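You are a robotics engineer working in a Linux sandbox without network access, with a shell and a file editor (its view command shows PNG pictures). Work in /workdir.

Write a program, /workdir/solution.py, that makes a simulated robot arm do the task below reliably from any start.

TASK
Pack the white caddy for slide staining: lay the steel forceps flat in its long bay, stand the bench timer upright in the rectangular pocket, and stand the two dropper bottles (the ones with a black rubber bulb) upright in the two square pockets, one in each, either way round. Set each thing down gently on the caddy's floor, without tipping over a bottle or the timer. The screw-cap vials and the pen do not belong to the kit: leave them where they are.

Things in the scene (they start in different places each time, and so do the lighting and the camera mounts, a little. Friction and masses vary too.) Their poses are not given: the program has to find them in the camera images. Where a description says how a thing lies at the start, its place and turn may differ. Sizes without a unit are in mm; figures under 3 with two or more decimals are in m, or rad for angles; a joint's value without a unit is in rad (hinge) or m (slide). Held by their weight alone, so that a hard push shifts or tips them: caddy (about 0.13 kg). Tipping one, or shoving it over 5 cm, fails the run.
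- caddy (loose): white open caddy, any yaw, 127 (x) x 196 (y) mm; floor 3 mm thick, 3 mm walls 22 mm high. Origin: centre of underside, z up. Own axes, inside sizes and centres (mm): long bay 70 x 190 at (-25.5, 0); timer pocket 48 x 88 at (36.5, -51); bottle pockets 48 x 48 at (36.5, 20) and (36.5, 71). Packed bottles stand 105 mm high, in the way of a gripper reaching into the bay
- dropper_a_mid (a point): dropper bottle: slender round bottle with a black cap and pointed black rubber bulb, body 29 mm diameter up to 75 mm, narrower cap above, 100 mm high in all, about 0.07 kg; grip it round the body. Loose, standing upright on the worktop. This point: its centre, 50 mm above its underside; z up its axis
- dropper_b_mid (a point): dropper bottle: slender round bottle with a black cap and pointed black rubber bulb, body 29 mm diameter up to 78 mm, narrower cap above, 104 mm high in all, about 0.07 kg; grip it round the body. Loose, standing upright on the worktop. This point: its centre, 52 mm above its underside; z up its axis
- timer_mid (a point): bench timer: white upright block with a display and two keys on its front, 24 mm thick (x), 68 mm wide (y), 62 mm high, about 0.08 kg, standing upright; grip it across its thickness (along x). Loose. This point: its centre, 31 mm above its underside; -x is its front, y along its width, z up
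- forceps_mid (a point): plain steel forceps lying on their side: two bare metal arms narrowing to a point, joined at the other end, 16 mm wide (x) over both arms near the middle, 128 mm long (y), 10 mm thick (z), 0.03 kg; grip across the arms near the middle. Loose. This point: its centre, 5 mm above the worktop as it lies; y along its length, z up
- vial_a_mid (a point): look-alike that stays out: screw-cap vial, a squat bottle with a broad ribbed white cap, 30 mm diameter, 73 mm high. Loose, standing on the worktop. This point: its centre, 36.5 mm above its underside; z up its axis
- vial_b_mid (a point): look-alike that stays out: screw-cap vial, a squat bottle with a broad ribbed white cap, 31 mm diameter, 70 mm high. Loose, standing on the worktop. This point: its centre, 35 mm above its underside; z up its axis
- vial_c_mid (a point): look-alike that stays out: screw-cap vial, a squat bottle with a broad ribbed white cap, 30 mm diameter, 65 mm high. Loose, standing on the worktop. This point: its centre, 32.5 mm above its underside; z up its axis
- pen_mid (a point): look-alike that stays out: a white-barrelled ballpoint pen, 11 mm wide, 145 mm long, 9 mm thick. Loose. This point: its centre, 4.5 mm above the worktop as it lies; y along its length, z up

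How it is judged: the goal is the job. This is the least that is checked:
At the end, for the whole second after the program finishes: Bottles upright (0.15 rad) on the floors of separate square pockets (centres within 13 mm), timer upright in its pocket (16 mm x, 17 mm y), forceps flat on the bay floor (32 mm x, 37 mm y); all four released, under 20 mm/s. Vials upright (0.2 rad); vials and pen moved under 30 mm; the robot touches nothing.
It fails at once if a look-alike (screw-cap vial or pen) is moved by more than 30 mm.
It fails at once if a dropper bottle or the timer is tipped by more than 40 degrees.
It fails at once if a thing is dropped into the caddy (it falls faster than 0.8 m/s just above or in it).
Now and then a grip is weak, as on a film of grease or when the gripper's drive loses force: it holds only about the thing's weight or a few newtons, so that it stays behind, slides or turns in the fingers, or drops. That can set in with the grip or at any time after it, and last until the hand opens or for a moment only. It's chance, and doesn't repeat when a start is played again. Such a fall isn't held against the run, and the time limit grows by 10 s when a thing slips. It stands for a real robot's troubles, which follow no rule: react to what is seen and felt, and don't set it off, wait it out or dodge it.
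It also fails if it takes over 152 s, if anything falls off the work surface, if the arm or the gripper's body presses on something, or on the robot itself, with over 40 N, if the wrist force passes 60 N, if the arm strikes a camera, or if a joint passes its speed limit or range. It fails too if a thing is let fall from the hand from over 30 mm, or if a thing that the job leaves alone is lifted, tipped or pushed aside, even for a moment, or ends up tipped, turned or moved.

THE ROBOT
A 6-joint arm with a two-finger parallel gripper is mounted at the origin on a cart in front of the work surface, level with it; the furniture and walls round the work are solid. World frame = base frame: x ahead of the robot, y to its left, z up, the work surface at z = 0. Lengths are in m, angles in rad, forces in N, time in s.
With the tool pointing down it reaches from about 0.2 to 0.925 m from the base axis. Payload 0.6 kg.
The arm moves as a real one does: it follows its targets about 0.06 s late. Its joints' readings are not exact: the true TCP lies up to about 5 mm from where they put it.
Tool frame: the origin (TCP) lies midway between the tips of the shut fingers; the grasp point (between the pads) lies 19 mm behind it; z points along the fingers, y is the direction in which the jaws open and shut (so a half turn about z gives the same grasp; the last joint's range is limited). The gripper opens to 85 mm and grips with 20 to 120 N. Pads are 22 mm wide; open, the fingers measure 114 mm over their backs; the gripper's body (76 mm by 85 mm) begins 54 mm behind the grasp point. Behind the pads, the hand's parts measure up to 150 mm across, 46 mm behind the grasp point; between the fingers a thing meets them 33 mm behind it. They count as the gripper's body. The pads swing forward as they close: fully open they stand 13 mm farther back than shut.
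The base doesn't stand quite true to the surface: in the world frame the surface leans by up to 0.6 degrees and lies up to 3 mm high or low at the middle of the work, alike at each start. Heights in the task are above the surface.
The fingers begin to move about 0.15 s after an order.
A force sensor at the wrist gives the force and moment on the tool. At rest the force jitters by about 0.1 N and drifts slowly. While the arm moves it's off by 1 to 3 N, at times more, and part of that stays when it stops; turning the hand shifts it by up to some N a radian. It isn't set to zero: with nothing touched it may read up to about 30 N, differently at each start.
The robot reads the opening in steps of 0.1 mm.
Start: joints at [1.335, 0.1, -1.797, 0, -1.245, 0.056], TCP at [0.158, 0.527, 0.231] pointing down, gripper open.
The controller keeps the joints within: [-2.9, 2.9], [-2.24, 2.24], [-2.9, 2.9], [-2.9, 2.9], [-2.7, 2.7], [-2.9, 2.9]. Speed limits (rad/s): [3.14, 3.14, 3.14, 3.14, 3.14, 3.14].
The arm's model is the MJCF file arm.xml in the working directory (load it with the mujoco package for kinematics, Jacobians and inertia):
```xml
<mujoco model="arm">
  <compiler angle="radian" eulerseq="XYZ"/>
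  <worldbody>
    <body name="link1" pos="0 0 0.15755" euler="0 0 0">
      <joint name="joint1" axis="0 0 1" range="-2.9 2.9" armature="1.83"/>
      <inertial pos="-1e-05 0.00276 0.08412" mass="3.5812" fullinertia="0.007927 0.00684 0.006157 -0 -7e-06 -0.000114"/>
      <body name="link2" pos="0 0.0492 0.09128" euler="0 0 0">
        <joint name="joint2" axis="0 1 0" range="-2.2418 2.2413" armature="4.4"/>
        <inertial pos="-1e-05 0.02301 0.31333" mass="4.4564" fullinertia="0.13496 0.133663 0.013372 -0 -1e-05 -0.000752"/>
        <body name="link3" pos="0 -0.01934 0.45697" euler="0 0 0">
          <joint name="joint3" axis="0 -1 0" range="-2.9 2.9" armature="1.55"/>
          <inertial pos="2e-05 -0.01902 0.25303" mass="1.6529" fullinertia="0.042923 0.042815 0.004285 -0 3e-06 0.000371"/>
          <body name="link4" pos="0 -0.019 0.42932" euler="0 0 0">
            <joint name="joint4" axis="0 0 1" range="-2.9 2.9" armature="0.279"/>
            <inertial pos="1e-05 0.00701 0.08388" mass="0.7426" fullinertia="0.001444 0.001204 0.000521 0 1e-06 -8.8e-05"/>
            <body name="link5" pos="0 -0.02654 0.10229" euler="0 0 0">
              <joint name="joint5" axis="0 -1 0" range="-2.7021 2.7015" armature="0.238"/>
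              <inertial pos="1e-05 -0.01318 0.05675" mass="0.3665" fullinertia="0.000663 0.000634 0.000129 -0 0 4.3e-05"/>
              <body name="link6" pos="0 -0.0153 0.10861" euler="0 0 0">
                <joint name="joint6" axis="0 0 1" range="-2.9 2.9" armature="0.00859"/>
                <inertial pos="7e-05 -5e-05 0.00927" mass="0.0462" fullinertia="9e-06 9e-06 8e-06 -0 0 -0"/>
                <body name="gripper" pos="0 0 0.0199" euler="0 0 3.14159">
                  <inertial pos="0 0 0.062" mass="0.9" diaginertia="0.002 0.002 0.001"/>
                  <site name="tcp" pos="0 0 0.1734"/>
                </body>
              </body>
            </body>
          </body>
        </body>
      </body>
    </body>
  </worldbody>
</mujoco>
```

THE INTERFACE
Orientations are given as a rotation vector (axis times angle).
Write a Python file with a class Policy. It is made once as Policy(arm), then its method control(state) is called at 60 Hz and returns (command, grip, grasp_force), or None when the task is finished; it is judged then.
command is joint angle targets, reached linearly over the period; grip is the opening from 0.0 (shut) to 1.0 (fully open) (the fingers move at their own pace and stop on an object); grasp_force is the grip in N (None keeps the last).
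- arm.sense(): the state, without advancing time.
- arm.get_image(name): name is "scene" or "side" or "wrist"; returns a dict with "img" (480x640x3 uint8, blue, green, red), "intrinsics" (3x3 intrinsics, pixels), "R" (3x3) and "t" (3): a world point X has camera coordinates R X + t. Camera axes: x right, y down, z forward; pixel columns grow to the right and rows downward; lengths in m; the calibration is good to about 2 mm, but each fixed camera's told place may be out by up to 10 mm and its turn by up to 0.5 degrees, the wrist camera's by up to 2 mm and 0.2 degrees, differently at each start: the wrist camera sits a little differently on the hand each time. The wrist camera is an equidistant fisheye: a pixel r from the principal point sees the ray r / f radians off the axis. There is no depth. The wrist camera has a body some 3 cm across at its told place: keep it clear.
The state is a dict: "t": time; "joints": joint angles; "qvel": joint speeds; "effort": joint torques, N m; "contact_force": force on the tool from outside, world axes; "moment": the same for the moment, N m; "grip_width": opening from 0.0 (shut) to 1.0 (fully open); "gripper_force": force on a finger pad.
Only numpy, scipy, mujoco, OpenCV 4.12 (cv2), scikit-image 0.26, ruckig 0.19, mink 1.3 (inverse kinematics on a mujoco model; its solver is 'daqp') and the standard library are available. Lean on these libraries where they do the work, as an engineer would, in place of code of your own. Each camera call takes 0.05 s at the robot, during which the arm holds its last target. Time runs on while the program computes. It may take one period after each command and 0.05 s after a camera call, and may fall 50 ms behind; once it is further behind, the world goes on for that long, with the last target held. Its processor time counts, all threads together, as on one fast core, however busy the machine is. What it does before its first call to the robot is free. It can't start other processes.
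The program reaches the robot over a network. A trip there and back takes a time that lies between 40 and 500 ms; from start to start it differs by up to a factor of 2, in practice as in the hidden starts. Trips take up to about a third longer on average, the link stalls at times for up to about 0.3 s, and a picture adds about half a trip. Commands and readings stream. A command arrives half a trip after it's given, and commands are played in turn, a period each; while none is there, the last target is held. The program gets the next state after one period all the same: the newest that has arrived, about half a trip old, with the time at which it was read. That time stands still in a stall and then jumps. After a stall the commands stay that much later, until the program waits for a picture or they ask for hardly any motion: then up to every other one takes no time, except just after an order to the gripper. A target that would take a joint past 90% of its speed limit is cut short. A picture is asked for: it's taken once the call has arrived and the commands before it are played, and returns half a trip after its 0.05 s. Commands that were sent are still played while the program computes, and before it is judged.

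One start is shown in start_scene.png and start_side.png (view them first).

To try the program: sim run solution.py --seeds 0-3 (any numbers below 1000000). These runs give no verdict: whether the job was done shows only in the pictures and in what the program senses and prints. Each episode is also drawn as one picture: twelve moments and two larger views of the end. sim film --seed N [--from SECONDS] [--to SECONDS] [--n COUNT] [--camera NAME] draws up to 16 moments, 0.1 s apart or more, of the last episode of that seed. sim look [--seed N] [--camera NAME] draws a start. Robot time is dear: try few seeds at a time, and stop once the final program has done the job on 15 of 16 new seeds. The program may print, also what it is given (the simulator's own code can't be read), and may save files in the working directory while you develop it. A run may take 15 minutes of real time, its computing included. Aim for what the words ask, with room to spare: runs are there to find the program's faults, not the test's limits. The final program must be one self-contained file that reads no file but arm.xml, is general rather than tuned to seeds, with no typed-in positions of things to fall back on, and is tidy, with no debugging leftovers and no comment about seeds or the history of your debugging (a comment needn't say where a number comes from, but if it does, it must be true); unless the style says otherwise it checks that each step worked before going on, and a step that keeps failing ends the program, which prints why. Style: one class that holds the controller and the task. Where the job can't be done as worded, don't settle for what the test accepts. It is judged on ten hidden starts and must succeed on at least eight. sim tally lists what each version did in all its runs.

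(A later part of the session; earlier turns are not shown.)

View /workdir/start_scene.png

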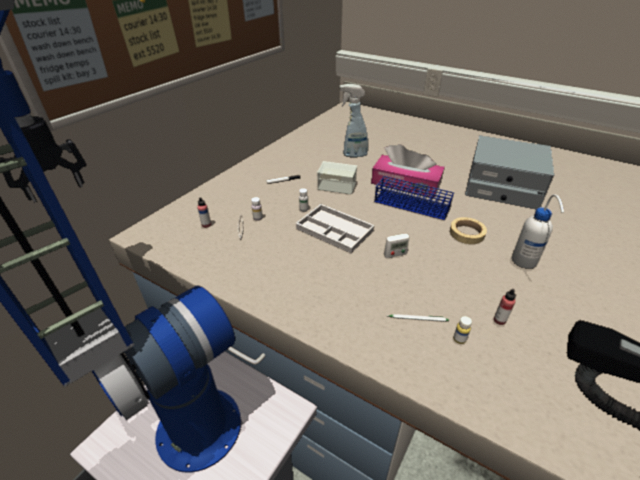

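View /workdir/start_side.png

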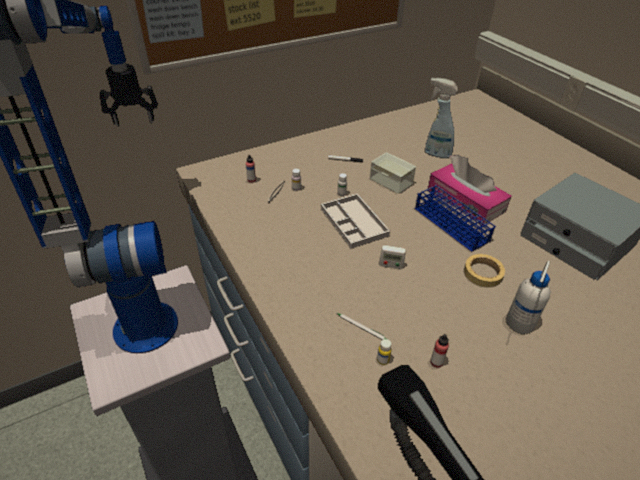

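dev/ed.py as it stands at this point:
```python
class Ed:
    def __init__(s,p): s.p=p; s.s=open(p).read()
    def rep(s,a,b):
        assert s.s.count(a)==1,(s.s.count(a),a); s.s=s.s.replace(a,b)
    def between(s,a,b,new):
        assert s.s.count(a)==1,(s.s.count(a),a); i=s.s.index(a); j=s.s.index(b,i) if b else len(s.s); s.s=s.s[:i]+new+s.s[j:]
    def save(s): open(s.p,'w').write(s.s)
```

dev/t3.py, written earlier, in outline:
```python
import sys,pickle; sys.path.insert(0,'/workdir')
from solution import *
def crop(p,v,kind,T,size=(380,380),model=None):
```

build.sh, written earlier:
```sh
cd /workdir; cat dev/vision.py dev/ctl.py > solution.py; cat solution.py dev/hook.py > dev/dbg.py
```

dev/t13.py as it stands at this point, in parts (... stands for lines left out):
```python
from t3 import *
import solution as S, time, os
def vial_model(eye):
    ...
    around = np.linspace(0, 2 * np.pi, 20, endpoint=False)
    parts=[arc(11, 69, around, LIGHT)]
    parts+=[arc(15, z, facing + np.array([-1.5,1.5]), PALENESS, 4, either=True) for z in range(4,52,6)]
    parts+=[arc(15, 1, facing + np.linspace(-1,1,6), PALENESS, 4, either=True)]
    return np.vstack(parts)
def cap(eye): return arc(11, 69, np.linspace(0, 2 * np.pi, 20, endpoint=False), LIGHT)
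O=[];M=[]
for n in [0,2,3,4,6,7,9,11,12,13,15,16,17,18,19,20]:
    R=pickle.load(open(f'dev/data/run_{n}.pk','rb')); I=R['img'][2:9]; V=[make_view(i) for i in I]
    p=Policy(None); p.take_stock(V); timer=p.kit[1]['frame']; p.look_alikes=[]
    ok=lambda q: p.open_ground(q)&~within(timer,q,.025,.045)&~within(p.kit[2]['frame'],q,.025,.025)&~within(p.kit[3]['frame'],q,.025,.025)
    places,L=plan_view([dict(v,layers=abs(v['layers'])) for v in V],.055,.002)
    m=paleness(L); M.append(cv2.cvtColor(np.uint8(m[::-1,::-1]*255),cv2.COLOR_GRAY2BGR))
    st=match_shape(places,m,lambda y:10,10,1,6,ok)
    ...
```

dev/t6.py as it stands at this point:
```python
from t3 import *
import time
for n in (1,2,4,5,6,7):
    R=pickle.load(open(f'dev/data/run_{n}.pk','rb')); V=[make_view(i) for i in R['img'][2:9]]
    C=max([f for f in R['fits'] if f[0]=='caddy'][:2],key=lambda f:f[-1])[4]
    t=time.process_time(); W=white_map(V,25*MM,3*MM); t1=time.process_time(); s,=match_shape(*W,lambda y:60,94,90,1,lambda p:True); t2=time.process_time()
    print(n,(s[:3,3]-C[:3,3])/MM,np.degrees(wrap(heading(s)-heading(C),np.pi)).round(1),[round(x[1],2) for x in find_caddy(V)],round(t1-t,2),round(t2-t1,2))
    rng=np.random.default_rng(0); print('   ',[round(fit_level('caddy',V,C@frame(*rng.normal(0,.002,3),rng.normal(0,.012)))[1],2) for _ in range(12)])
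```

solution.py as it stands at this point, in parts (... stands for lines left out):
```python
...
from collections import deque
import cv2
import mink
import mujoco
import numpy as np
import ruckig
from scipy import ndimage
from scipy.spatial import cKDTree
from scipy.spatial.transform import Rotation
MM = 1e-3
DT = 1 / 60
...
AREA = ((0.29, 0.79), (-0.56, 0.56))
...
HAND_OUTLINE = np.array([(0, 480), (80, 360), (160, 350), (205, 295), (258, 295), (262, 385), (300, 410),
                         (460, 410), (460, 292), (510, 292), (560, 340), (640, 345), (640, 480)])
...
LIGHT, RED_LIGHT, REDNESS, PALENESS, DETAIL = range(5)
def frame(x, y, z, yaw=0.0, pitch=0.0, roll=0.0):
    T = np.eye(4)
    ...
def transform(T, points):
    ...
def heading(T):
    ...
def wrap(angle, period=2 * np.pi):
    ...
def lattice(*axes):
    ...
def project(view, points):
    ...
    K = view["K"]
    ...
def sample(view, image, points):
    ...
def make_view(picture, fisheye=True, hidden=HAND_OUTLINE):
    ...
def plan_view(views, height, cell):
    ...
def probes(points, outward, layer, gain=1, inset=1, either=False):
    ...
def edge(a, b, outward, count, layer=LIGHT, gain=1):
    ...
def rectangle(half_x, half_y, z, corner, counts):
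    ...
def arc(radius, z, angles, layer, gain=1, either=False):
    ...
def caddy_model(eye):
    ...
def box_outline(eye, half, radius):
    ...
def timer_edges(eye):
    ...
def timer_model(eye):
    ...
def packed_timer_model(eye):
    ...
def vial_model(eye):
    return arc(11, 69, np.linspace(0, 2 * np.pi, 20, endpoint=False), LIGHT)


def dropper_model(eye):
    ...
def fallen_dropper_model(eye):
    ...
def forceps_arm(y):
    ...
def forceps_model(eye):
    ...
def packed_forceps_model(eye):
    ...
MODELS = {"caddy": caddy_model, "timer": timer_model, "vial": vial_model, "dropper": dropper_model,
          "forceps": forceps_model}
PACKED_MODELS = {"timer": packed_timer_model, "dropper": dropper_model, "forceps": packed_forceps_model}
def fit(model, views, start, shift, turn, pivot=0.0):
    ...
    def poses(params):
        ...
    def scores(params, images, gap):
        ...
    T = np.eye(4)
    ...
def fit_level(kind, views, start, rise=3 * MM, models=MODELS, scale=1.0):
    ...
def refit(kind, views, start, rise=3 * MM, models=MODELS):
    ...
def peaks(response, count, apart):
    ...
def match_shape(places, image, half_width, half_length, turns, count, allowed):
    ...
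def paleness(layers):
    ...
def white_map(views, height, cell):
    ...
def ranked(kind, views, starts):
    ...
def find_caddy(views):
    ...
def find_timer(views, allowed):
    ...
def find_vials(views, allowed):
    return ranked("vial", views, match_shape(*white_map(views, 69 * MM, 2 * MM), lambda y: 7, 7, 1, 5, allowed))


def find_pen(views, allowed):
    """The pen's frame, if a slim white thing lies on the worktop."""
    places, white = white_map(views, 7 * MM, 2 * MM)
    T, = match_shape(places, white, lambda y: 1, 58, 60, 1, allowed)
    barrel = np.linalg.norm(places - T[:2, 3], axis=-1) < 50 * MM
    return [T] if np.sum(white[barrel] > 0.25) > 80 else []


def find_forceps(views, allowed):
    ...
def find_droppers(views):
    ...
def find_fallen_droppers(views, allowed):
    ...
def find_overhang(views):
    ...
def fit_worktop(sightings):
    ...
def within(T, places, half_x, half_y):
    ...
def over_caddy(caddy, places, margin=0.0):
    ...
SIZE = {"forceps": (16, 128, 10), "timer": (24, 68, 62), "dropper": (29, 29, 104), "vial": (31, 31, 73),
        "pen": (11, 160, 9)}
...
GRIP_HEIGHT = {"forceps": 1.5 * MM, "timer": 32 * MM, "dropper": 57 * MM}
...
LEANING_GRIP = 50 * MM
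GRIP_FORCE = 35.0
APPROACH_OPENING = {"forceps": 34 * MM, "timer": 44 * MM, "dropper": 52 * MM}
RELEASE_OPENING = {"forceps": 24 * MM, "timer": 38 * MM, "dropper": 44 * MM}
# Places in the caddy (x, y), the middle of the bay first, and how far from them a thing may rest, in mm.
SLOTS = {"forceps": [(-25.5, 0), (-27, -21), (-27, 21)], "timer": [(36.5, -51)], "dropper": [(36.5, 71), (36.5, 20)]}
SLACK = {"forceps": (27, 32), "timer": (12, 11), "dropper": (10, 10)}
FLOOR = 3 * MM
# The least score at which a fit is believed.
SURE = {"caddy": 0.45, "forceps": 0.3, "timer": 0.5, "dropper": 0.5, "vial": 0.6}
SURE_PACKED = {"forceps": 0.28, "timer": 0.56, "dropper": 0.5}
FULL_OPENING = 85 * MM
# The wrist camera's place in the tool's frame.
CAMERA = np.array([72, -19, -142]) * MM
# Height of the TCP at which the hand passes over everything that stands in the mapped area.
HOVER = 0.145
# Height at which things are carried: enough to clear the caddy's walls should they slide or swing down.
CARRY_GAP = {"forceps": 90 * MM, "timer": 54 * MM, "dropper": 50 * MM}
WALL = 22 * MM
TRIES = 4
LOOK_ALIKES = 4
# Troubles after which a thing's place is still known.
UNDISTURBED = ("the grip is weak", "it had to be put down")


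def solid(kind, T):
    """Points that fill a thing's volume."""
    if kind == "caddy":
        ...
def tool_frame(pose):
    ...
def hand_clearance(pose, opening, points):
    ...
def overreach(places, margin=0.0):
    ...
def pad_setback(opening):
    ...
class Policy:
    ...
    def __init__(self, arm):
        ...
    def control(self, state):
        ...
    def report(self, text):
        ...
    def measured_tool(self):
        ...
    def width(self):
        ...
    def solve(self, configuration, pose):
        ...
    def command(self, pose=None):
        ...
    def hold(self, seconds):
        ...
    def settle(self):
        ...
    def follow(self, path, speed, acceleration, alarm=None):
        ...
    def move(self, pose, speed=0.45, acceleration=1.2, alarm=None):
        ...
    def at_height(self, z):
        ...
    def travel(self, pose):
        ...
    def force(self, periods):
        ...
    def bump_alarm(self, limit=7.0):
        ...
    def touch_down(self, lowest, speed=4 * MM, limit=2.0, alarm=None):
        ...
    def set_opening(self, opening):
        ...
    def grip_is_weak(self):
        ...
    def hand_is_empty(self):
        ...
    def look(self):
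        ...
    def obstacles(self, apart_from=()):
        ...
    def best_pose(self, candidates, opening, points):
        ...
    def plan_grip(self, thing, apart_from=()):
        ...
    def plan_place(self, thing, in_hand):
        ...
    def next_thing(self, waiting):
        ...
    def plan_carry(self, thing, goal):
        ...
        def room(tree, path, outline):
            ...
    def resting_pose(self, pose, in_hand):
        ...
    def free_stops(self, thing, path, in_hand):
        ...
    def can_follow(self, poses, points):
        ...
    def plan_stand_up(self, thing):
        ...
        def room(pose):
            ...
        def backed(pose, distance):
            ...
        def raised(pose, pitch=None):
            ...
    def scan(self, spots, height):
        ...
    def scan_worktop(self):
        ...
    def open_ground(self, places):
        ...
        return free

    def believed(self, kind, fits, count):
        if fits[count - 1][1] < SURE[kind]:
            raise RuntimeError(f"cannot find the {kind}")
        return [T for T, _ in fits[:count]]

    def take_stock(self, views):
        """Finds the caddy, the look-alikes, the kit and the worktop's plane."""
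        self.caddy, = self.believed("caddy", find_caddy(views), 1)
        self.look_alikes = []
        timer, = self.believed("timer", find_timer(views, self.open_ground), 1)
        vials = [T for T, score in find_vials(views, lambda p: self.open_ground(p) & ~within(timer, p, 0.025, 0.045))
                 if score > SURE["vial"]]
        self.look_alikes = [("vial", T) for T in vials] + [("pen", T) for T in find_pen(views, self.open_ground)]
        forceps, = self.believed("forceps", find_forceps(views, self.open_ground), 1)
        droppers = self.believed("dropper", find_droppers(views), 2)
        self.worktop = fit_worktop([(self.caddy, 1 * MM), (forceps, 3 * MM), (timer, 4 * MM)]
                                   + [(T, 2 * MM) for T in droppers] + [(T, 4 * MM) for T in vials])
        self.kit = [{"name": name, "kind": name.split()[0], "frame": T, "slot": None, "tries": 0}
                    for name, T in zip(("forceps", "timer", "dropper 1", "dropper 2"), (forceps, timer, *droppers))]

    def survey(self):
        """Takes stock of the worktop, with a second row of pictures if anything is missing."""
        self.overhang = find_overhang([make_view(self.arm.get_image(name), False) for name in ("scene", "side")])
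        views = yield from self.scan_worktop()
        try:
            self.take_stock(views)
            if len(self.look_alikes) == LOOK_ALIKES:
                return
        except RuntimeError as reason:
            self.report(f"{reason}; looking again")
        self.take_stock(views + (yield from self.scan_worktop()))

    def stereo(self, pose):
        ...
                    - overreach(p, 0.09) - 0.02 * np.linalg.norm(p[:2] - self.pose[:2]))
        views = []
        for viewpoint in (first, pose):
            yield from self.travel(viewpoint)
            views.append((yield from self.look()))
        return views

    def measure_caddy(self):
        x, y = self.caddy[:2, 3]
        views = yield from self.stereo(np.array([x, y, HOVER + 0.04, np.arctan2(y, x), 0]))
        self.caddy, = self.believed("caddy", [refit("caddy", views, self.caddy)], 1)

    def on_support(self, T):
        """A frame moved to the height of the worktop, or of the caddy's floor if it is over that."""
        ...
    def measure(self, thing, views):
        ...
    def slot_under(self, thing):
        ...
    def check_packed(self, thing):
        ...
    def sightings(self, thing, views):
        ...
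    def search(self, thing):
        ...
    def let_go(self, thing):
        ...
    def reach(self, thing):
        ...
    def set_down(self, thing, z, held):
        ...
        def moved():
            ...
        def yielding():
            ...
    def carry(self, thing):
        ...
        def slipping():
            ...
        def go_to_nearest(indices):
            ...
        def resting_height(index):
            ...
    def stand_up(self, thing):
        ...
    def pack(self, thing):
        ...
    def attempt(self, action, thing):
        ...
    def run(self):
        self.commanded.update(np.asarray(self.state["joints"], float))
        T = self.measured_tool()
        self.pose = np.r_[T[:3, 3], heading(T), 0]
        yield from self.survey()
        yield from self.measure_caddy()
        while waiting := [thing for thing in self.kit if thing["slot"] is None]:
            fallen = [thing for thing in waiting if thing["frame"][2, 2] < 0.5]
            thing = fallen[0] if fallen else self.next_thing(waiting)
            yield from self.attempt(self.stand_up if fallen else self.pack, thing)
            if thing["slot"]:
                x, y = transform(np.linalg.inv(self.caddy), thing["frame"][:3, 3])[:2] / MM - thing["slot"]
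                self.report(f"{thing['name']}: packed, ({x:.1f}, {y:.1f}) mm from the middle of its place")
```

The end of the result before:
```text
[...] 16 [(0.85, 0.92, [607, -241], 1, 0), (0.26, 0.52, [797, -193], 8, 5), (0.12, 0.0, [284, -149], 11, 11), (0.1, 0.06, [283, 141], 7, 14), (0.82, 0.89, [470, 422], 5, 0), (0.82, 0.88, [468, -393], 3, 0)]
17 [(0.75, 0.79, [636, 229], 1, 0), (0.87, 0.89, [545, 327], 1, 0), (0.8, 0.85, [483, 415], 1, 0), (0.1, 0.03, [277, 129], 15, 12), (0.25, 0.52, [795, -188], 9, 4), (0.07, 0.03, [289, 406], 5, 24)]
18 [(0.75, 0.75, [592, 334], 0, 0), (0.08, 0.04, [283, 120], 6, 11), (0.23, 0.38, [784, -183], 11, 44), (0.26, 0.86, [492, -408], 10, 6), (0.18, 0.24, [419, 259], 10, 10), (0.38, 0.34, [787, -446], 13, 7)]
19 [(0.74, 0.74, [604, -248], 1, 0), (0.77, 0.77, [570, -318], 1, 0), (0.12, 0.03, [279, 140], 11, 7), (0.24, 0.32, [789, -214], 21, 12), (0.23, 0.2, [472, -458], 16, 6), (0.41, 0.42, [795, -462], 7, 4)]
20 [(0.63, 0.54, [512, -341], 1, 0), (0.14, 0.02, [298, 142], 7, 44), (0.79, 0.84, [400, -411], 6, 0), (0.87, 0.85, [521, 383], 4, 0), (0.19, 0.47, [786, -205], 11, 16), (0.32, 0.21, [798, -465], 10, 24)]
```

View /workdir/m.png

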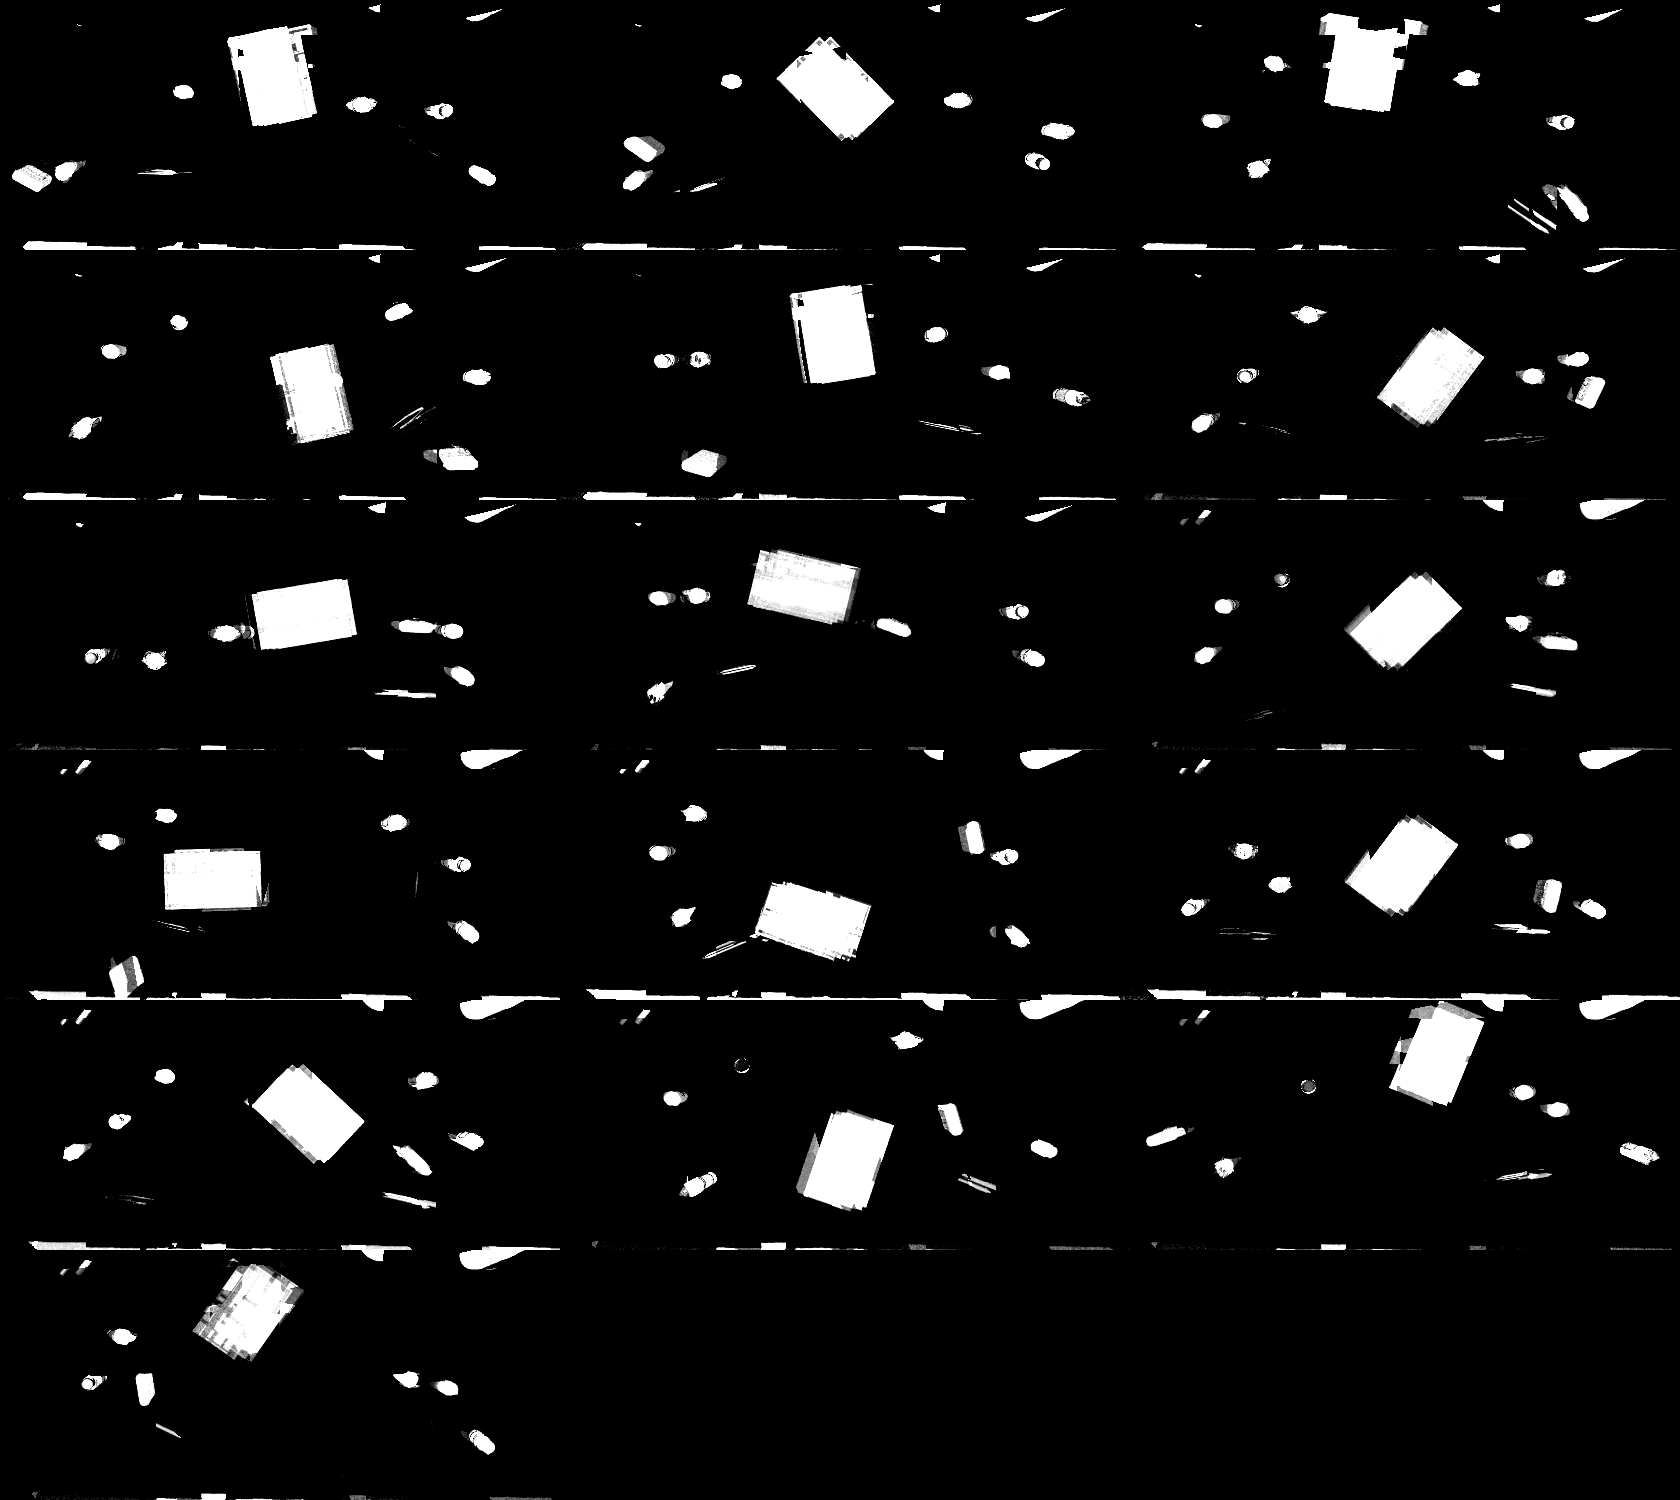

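```bash
cd /workdir && python - <<'E'
s=open('dev/t13.py').read()
a=s.index("    places,L=plan_view"); b=s.index("    F=[fit")
s=s[:a]+'''    t0=time.process_time()
    W=[dict(v,layers=abs(v['layers'])) for v in V]
    ms=[]
    for z in (.015,.03,.045):
        places,L=plan_view(W,z,.003); ms.append(paleness(L))
    m=np.mean(ms,0); M.append(cv2.resize(cv2.cvtColor(np.uint8(m[::-1,::-1]*255),cv2.COLOR_GRAY2BGR),(560,250)))
    ok2=lambda q: ok(q)&(q[...,0]>AREA[0][0]+.025)&(q[...,0]<AREA[0][1]-.025)
    st=match_shape(places,m,lambda y:12,12,1,6,ok2); print(round(time.process_time()-t0,2),end=' ')
'''+s[b:]
open('dev/t13.py','w').write(s)
E
python dev/t13.py
```

View /workdir/m.png

```text
0.3 0 [(0.8, 0.84, [606, 192], 5, 0), (0.82, 0.9, [567, -331], 1, 0), (0.82, 0.87, [435, -410], 3, 0), (0.48, 0.59, [774, -421], 9, 4), (0.18, 0.06, [443, 230], 13, 11), (0.19, 0.14, [419, 260], 15, 20)]
0.31 2 [(0.78, 0.82, [626, 216], 5, 0), (0.79, 0.83, [425, 412], 0, 0), (0.27, 0.19, [531, -469], 8, 12), (0.82, 0.87, [463, -403], 4, 1), (0.51, 0.54, [781, -438], 23, 22), (0.22, 0.2, [591, -268], 4, 22)]
0.3 3 [(0.84, 0.89, [547, 374], 1, 0), (0.8, 0.77, [544, -333], 2, 1), (0.84, 0.88, [663, 252], 5, 0), (0.25, 0.0, [742, -7], 14, 14), (0.28, 0.16, [336, -301], 8, 72), (0.47, 0.47, [773, -420], 12, 9)]
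0.27 4 [(0.79, 0.86, [644, 200], 1, 0), (0.76, 0.83, [586, 337], 2, 0), (0.82, 0.9, [668, -242], 6, 0), (0.34, 0.16, [530, -421], 3, 5), (0.51, 0.5, [774, -428], 12, 15), (0.31, 0.2, [417, 414], 7, 3)]
0.3 6 [(0.72, 0.85, [567, 354], 1, 1), (0.79, 0.88, [620, -194], 0, 0), (0.78, 0.84, [544, -321], 1, 0), (0.42, 0.19, [490, -485], 6, 4), (0.49, 0.53, [778, -432], 16, 13), (0.18, 0.13, [424, -264], 5, 0)]
0.31 7 [(0.79, 0.77, [538, 310], 3, 0), (0.78, 0.8, [570, -360], 1, 0), (0.77, 0.8, [439, 398], 2, 0), (0.49, 0.44, [771, -419], 11, 12), (0.23, 0.18, [528, -293], 4, 5), (0.15, 0.16, [416, 201], 7, 1)]
0.24 9 [(0.8, 0.81, [472, 377], 1, 0), (0.76, 0.79, [526, -350], 2, 0), (0.8, 0.79, [434, -371], 0, 1), (0.44, 0.42, [770, -417], 8, 3), (0.15, 0.22, [373, -223], 19, 19), (0.15, 0.16, [377, -290], 15, 19)]
0.3 11 [(0.75, 0.81, [593, 361], 0, 0), (0.8, 0.85, [565, -364], 2, 1), (0.75, 0.82, [471, -391], 1, 0), (0.41, 0.33, [770, -415], 5, 7), (0.11, 0.12, [452, 187], 8, 5), (0.11, 0.09, [444, 230], 6, 8)]
0.29 12 [(0.76, 0.82, [576, 352], 0, 0), (0.76, 0.81, [475, 392], 1, 0), (0.85, 0.86, [629, 237], 1, 0), (0.17, 0.16, [407, -287], 17, 2), (0.11, 0.05, [770, 409], 8, 12), (0.17, 0.13, [413, -234], 6, 3)]
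0.28 13 [(0.83, 0.89, [658, 227], 1, 0), (0.75, 0.8, [559, -367], 1, 0), (0.79, 0.8, [422, -380], 0, 0), (0.17, 0.03, [754, 393], 13, 19), (0.12, 0.05, [421, 170], 2, 8), (0.27, 0.2, [649, -253], 4, 22)]
0.28 15 [(0.72, 0.79, [583, 361], 1, 0), (0.8, 0.89, [575, -342], 1, 1), (0.77, 0.81, [412, -357], 1, 0), (0.2, 0.04, [763, 405], 1, 15), (0.17, 0.1, [397, 222], 8, 0), (0.2, 0.08, [356, 255], 15, 14)]
0.29 16 [(0.85, 0.92, [607, -241], 1, 0), (0.82, 0.9, [470, 422], 1, 0), (0.81, 0.88, [467, -393], 1, 1), (0.14, 0.03, [760, 407], 4, 21), (0.17, 0.11, [424, -241], 6, 2), (0.15, 0.14, [426, -200], 9, 17)]
0.27 17 [(0.85, 0.89, [545, 328], 2, 0), (0.75, 0.79, [636, 229], 6, 0), (0.8, 0.85, [483, 415], 0, 0), (0.23, 0.17, [633, -326], 8, 23), (0.33, 0.2, [500, -402], 7, 12), (0.21, 0.15, [382, -287], 14, 1)]
0.25 18 [(0.75, 0.75, [592, 334], 0, 0), (0.83, 0.86, [489, -415], 5, 0), (0.82, 0.73, [658, 195], 1, 0), (0.23, 0.17, [416, -298], 6, 1), (0.31, 0.2, [402, 314], 2, 13), (0.18, 0.11, [432, -255], 4, 14)]
0.26 19 [(0.77, 0.77, [570, -318], 1, 0), (0.74, 0.74, [604, -249], 1, 0), (0.85, 0.79, [616, 182], 0, 0), (0.33, 0.2, [463, -494], 15, 9), (0.14, 0.17, [432, -287], 6, 3), (0.11, 0.07, [775, 417], 16, 16)]
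0.29 20 [(0.87, 0.85, [521, 383], 0, 0), (0.63, 0.54, [512, -341], 0, 0), (0.79, 0.84, [400, -411], 1, 0), (0.13, 0.09, [402, 204], 6, 5), (0.1, 0.55, [770, 410], 11, 22), (0.18, 0.23, [618, 288], 1, 26)]
```

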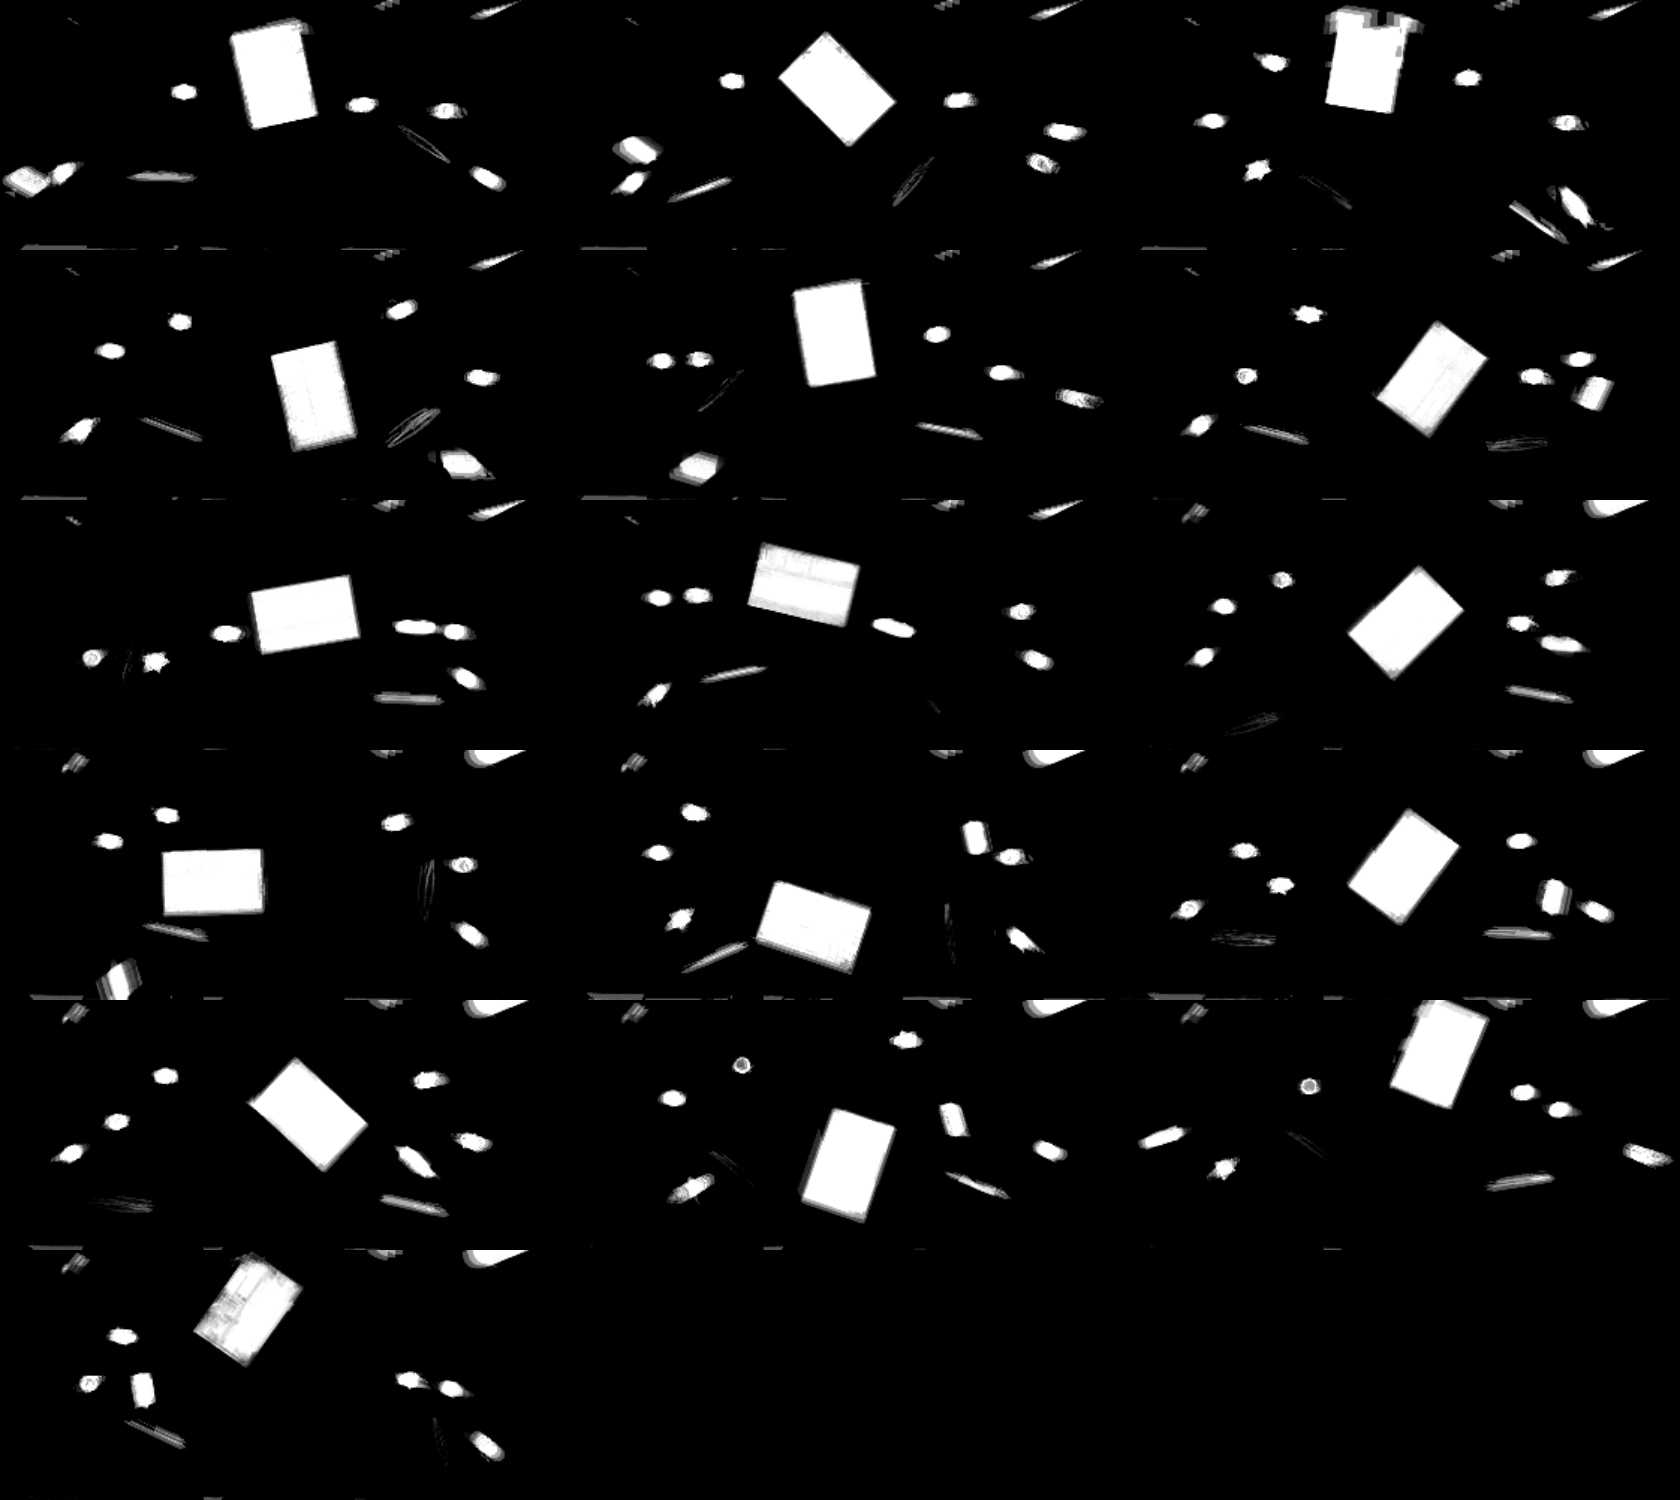

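```bash
cd /workdir/dev && python - <<'E'
from ed import Ed
e=Ed('vision.py')
e.rep('''    return arc(11, 69, np.linspace(0, 2 * np.pi, 20, endpoint=False), LIGHT)
''','''    """The light top of the cap, and the body's flanks and foot, which show by their colour even in shadow."""
    facing = np.arctan2(eye[1], eye[0])
    parts = [arc(15, z, facing + np.array([-1.5, 1.5]), PALENESS, 4, either=True) for z in range(4, 52, 6)]
    parts.append(arc(15, 1, facing + np.linspace(-1, 1, 6), PALENESS, 4, either=True))
    return np.vstack(parts + [arc(11, 69, np.linspace(0, 2 * np.pi, 20, endpoint=False), LIGHT)])
''')
e.rep('''    return ranked("vial", views, match_shape(*white_map(views, 69 * MM, 2 * MM), lambda y: 7, 7, 1, 5, allowed))
''','''    """Vials come in several colours: the search is for columns that differ from the worktop either way."""
    unsigned = [dict(view, layers=np.abs(view["layers"])) for view in views]
    places, levels = zip(*(plan_view(unsigned, z * MM, 3 * MM) for z in (15, 30, 45)))
    columns = paleness(np.array(levels)).mean(0)
    return ranked("vial", views, match_shape(places[0], columns, lambda y: 12, 12, 1, 7, allowed))
''')
e.rep('''    """The pen's frame, if a slim white thing lies on the worktop."""
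''','''    """The best match for a slim white thing on the worktop, scored by how much of its axis is white."""
''')
e.rep('''    barrel = np.linalg.norm(places - T[:2, 3], axis=-1) < 50 * MM
    return [T] if np.sum(white[barrel] > 0.25) > 80 else []
''','''    return [(T, np.mean(white[within(T, places, 3 * MM, 50 * MM)] > 0.15))]
''')
e.save()
e=Ed('ctl.py')
e.rep('"dropper": 0.5, "vial": 0.6}','"dropper": 0.5, "vial": 0.45, "pen": 0.45}')
e.rep('LOOK_ALIKES = 4\n','')
e.between('        vials = [T for T, score in find_vials','        self.worktop = fit_worktop','''        droppers = self.believed("dropper", find_droppers(views), 2)

        def unclaimed(places):
            claimed = [within(timer, places, 25 * MM, 45 * MM)] + [within(T, places, 25 * MM, 25 * MM) for T in droppers]
            return self.open_ground(places) & ~np.any(claimed, axis=0) & (overreach(places) == 0)

        vials = self.believed("vial", find_vials(views, unclaimed), 3)
        self.look_alikes = [("vial", T) for T in vials]
        self.look_alikes += [("pen", T) for T in self.believed("pen", find_pen(views, unclaimed), 1)]
        forceps, = self.believed("forceps", find_forceps(views, self.open_ground), 1)
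''')
e.rep('''            self.take_stock(views)
            if len(self.look_alikes) == LOOK_ALIKES:
                return
        except RuntimeError as reason:
            self.report(f"{reason}; looking again")
        self.take_stock(views + (yield from self.scan_worktop()))
''','''            self.take_stock(views)
        except RuntimeError as reason:
            self.report(f"{reason}; looking again")
            self.take_stock(views + (yield from self.scan_worktop()))
''')
e.save()
E
cd .. && sh dev/build.sh && grep -n "def take_stock" -A36 solution.py; awk 'length>120' solution.py
cat > dev/t14.py <<'E'
from t3 import *
import solution as S, time, glob
rec={}
b=Policy.believed
def bel(self,k,f,c): rec[k]=[round(float(s),2) for _,s in f[:c+1]]; return b(self,k,f,c)
Policy.believed=bel
O=[]
for n in eval(sys.argv[1]):
    R=pickle.load(open(f'dev/data/run_{n}.pk','rb')); I=R['img'][2:9]; V=[make_view(i) for i in I]
    p=Policy(None); t=time.process_time()
    try: p.take_stock(V)
    except RuntimeError as e: print(e); continue
    print(n,round(time.process_time()-t,1),rec,np.round(p.worktop*1e3,1))
    places,L=plan_view(V,.007,.002); im=cv2.cvtColor(np.uint8(np.clip(L[...,LIGHT]*.5+.5,0,1)*255),cv2.COLOR_GRAY2BGR)
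    for k,T in p.look_alikes:
        for q in solid(k,T)[::3]: im[np.clip(int((q[0]-AREA[0][0])/.002),0,249),np.clip(int((q[1]-AREA[1][0])/.002),0,559)]=(0,0,255)
    O.append(im[::-1,::-1])
tile(O,3)
E
python dev/t14.py "[0,2,3,4,6,7,9,11,12,13,15,16,17,18,19,20]"
```

View /workdir/m.png

```text
863:    def take_stock(self, views):
864-        """Finds the caddy, the look-alikes, the kit and the worktop's plane."""
865-        self.caddy, = self.believed("caddy", find_caddy(views), 1)
866-        self.look_alikes = []
867-        timer, = self.believed("timer", find_timer(views, self.open_ground), 1)
868-        droppers = self.believed("dropper", find_droppers(views), 2)
869-
870-        def unclaimed(places):
871-            claimed = [within(timer, places, 25 * MM, 45 * MM)] + [within(T, places, 25 * MM, 25 * MM) for T in droppers]
872-            return self.open_ground(places) & ~np.any(claimed, axis=0) & (overreach(places) == 0)
873-
874-        vials = self.believed("vial", find_vials(views, unclaimed), 3)
875-        self.look_alikes = [("vial", T) for T in vials]
876-        self.look_alikes += [("pen", T) for T in self.believed("pen", find_pen(views, unclaimed), 1)]
877-        forceps, = self.believed("forceps", find_forceps(views, self.open_ground), 1)
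878-        self.worktop = fit_worktop([(self.caddy, 1 * MM), (forceps, 3 * MM), (timer, 4 * MM)]
879-                                   + [(T, 2 * MM) for T in droppers] + [(T, 4 * MM) for T in vials])
880-        self.kit = [{"name": name, "kind": name.split()[0], "frame": T, "slot": None, "tries": 0}
881-                    for name, T in zip(("forceps", "timer", "dropper 1", "dropper 2"), (forceps, timer, *droppers))]
882-
883-    def survey(self):
884-        """Takes stock of the worktop, with a second row of pictures if anything is missing."""
885-        self.overhang = find_overhang([make_view(self.arm.get_image(name), False) for name in ("scene", "side")])
886-        views = yield from self.scan_worktop()
887-        try:
888-            self.take_stock(views)
889-        except RuntimeError as reason:
890-            self.report(f"{reason}; looking again")
891-            self.take_stock(views + (yield from self.scan_worktop()))
892-
893-    def stereo(self, pose):
894-        """Two close pictures: one from beside a hovering pose, one from the pose itself."""
895-        self.opening = FULL_OPENING
896-        beside = [np.r_[transform(frame(*pose[:4]), np.array([-0.05, side, 0])), pose[3:]] for side in (-0.09, 0.06)]
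897-        points = self.obstacles()
898-        first = max(beside, key=lambda p: min(hand_clearance(p, FULL_OPENING, points), 0.03)
899-                    - overreach(p, 0.09) - 0.02 * np.linalg.norm(p[:2] - self.pose[:2]))
            claimed = [within(timer, places, 25 * MM, 45 * MM)] + [within(T, places, 25 * MM, 25 * MM) for T in droppers]
0 6.3 {'caddy': [0.79, 0.76], 'timer': [0.85, 0.19], 'dropper': [0.91, 0.86, 0.23], 'vial': [0.82, 0.82, 0.8, 0.26], 'pen': [1.0], 'forceps': [0.52, 0.41]} [-0.9 -0.6 -9.5]
2 7.4 {'caddy': [0.77, 0.76], 'timer': [0.88, 0.36], 'dropper': [0.94, 0.92, 0.23], 'vial': [0.82, 0.79, 0.78, 0.27], 'pen': [1.0], 'forceps': [0.58, 0.58]} [ 1.5 -0.  -5.8]
3 6.4 {'caddy': [0.81, 0.8], 'timer': [0.86, 0.27], 'dropper': [0.94, 0.9, 0.23], 'vial': [0.84, 0.84, 0.8, 0.28], 'pen': [1.0], 'forceps': [0.59, 0.46]} [-0.7 -0.2 -1.6]
4 6.8 {'caddy': [0.73, 0.7], 'timer': [0.83, 0.42], 'dropper': [0.88, 0.86, 0.23], 'vial': [0.82, 0.79, 0.76, 0.34], 'pen': [1.0], 'forceps': [0.66, 0.65]} [ 2.7 -3.4 -6.7]
6 6.1 {'caddy': [0.76, 0.75], 'timer': [0.79, 0.36], 'dropper': [0.88, 0.8, 0.24], 'vial': [0.79, 0.78, 0.72, 0.42], 'pen': [1.0], 'forceps': [0.5, 0.18]} [ -0.    0.6 -11.5]
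7 7.0 {'caddy': [0.76, 0.76], 'timer': [0.79, 0.4], 'dropper': [0.87, 0.84, 0.21], 'vial': [0.79, 0.78, 0.77, 0.29], 'pen': [1.0], 'forceps': [0.65, 0.23]} [-0.2 -3.  -7.3]
9 6.6 {'caddy': [0.72, 0.69], 'timer': [0.77, 0.37], 'dropper': [0.85, 0.82, 0.21], 'vial': [0.8, 0.8, 0.76, 0.19], 'pen': [1.0], 'forceps': [0.61, 0.32]} [-0.5 -1.1 -9.8]
11 6.7 {'caddy': [0.64, 0.62], 'timer': [0.68, 0.38], 'dropper': [0.81, 0.69, 0.07], 'vial': [0.8, 0.75, 0.75, 0.3], 'pen': [1.0], 'forceps': [0.5, 0.18]} [-2.5  2.8 -3.4]
12 7.1 {'caddy': [0.71, 0.71], 'timer': [0.71, 0.33], 'dropper': [0.79, 0.79, 0.15], 'vial': [0.85, 0.76, 0.76, 0.26], 'pen': [1.0], 'forceps': [0.47, 0.1]} [  6.  -10.7  -4.8]
13 6.9 {'caddy': [0.73, 0.68], 'timer': [0.85, 0.36], 'dropper': [0.94, 0.91, 0.17], 'vial': [0.83, 0.79, 0.75, 0.27], 'pen': [1.0], 'forceps': [0.61, 0.56]} [ 1.2 -0.8 -7. ]
15 5.9 {'caddy': [0.64, 0.64], 'timer': [0.86, 0.37], 'dropper': [0.83, 0.83, 0.21], 'vial': [0.8, 0.77, 0.72, 0.21], 'pen': [1.0], 'forceps': [0.58, 0.25]} [ 2.7 -5.4 -6.1]
16 7.1 {'caddy': [0.72, 0.72], 'timer': [0.81, 0.38], 'dropper': [0.89, 0.88, 0.2], 'vial': [0.85, 0.82, 0.81, 0.3], 'pen': [1.0], 'forceps': [0.34, 0.12]} [-1.9  2.6 -7.9]
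17 5.2 {'caddy': [0.76, 0.76], 'timer': [0.79, 0.35], 'dropper': [0.9, 0.89, 0.12], 'vial': [0.85, 0.8, 0.75, 0.33], 'pen': [1.0], 'forceps': [0.34, 0.14]} [-2.2  2.6 -9.2]
18 5.9 {'caddy': [0.77, 0.77], 'timer': [0.77, 0.41], 'dropper': [0.85, 0.84, 0.12], 'vial': [0.83, 0.82, 0.75, 0.31], 'pen': [1.0], 'forceps': [0.52, 0.29]} [ 0.4 -3.8 -8. ]
19 7.3 {'caddy': [0.53, 0.53], 'timer': [0.76, 0.45], 'dropper': [0.84, 0.78, 0.13], 'vial': [0.85, 0.77, 0.74, 0.33], 'pen': [1.0], 'forceps': [0.64, 0.15]} [  0.8  -2.4 -10.3]
20 6.1 {'caddy': [0.75, 0.74], 'timer': [0.76, 0.36], 'dropper': [0.86, 0.82, 0.12], 'vial': [0.87, 0.79, 0.63, 0.28], 'pen': [1.0], 'forceps': [0.4, 0.13]} [-1.7 -0.5 -8.5]
```

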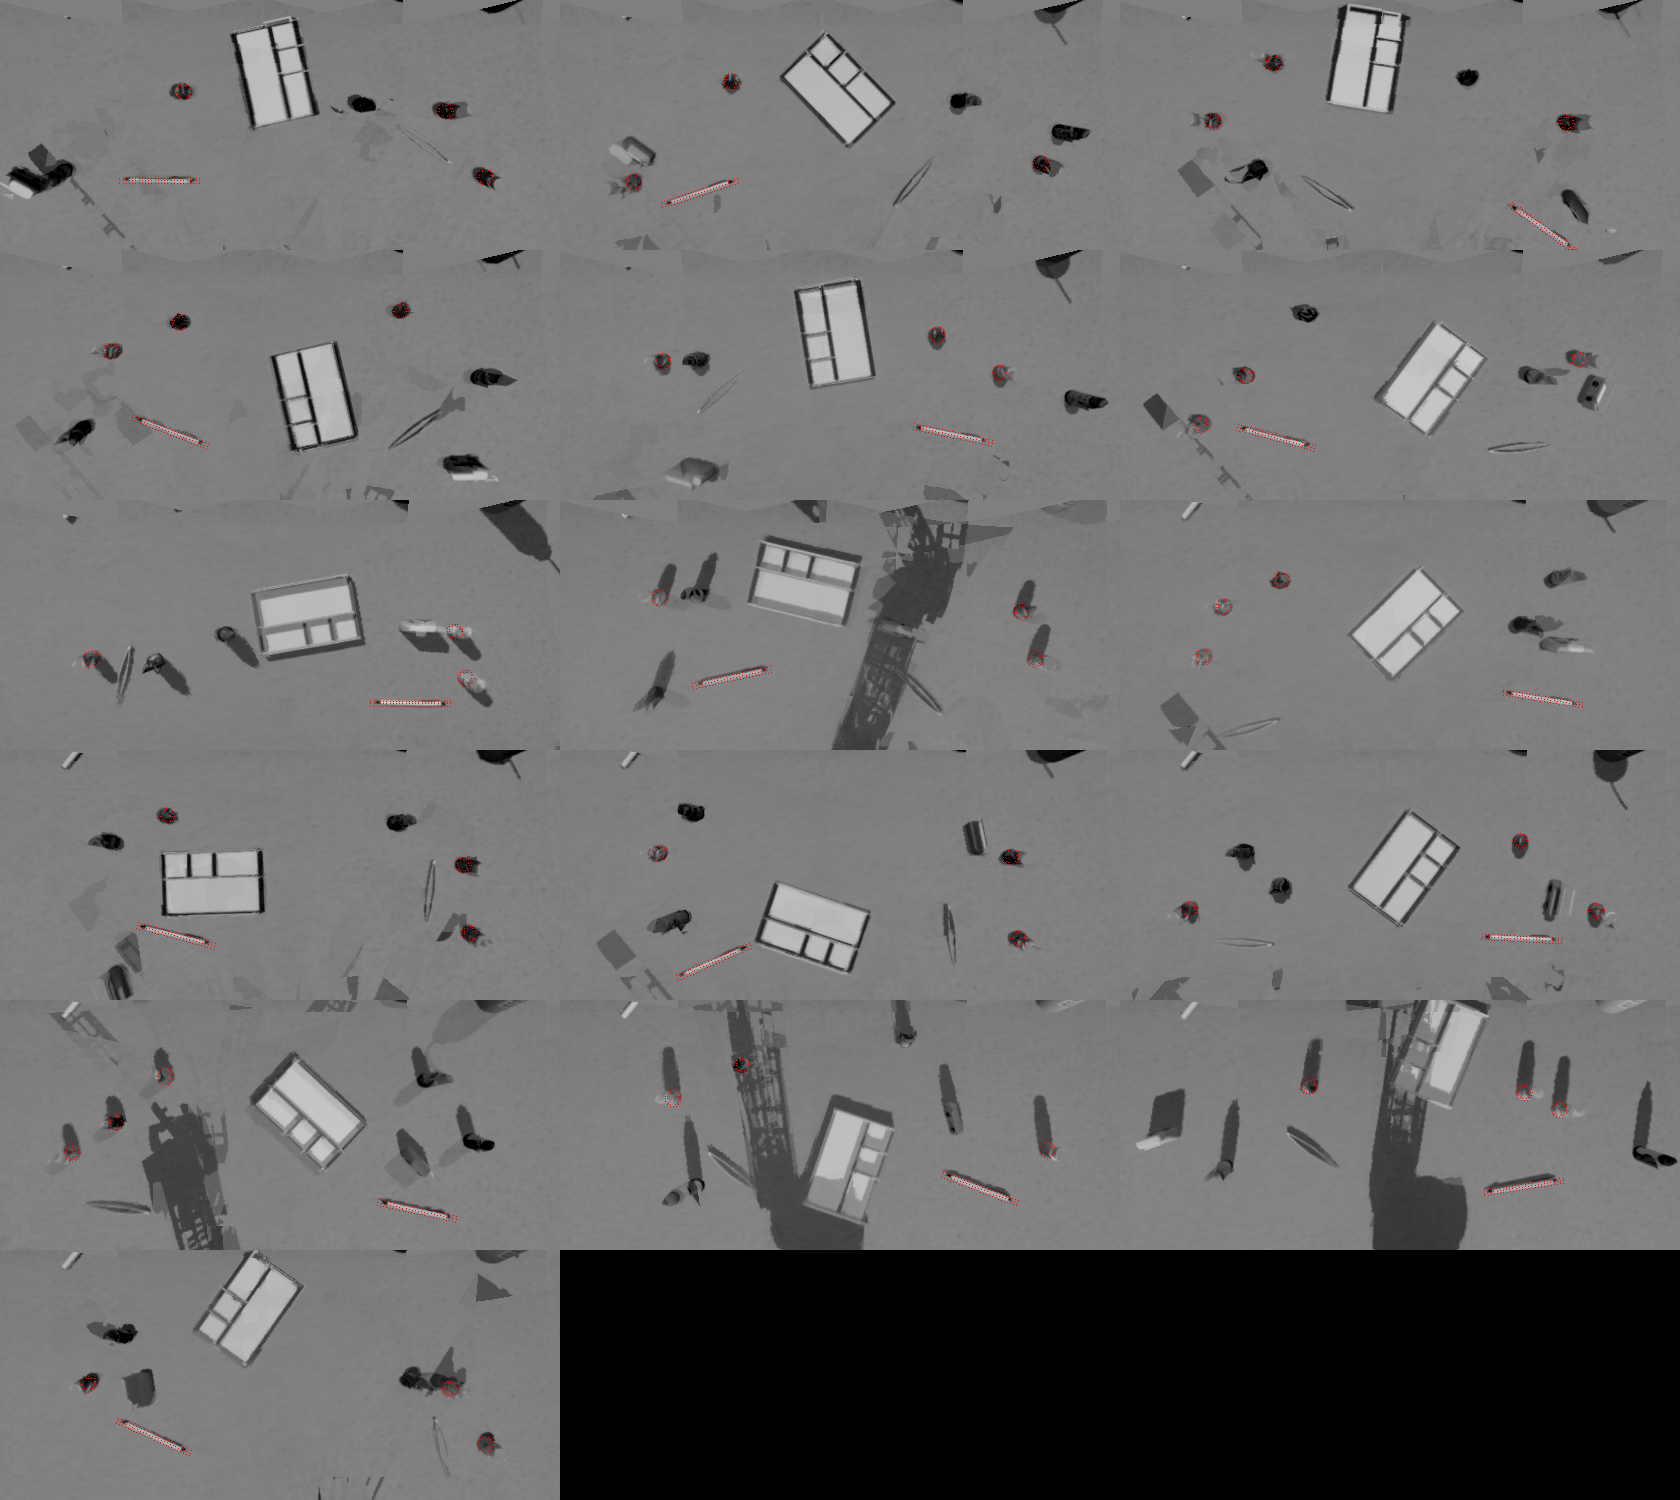

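```bash
cd /workdir/dev && python - <<'E'
from ed import Ed
e=Ed('ctl.py')
e.rep('"vial": 0.45, "pen": 0.45}','"vial": 0.5, "pen": 0.5}')
e.rep('''            claimed = [within(timer, places, 25 * MM, 45 * MM)] + [within(T, places, 25 * MM, 25 * MM) for T in droppers]
''','''            claimed = [within(T, places, 25 * MM, 25 * MM) for T in droppers]
            claimed.append(within(timer, places, 25 * MM, 45 * MM))
''')
e.rep('''    def measure_caddy(self):
''','''    def measure_caddy(self, turns=(0,)):
        """Measures the caddy from close by, trying it at each of some turns from where it was last seen."""
''')
e.rep('''        self.caddy, = self.believed("caddy", [refit("caddy", views, self.caddy)], 1)
''','''        fits = [refit("caddy", views, self.caddy @ frame(0, 0, 0, turn)) for turn in turns]
        self.caddy, = self.believed("caddy", [max(fits, key=lambda found: found[1])], 1)
''')
e.rep('''        yield from self.survey()
        yield from self.measure_caddy()
''','''        yield from self.survey()
        yield from self.measure_caddy((0, np.pi))
''')
e.save()
E
cd .. && sh dev/build.sh; awk 'length>120' solution.py
cat > dev/t15.py <<'E'
from t3 import *
for n in [0,2,3,4,6,7,9,11,12,13,14,15]:
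    R=pickle.load(open(f'dev/data/run_{n}.pk','rb'))
    if len(R['img'])<11: continue
    C=find_caddy([make_view(i) for i in R['img'][2:9]])[0][0]
    E=[make_view(i) for i in R['img'][9:11]]
    print(n,[round(refit('caddy',E,C@frame(0,0,0,t))[1],2) for t in (0,np.pi)])
E
python dev/t15.py
```

```text
0 [0.87, 0.72]
2 [0.81, 0.6]
3 [0.84, 0.68]
4 [0.79, 0.66]
6 [0.78, 0.63]
7 [0.81, 0.6]
9 [0.84, 0.68]
11 [0.82, 0.54]
12 [0.74, 0.57]
13 [0.81, 0.63]
14 [0.8, 0.61]
15 [0.77, 0.56]
```

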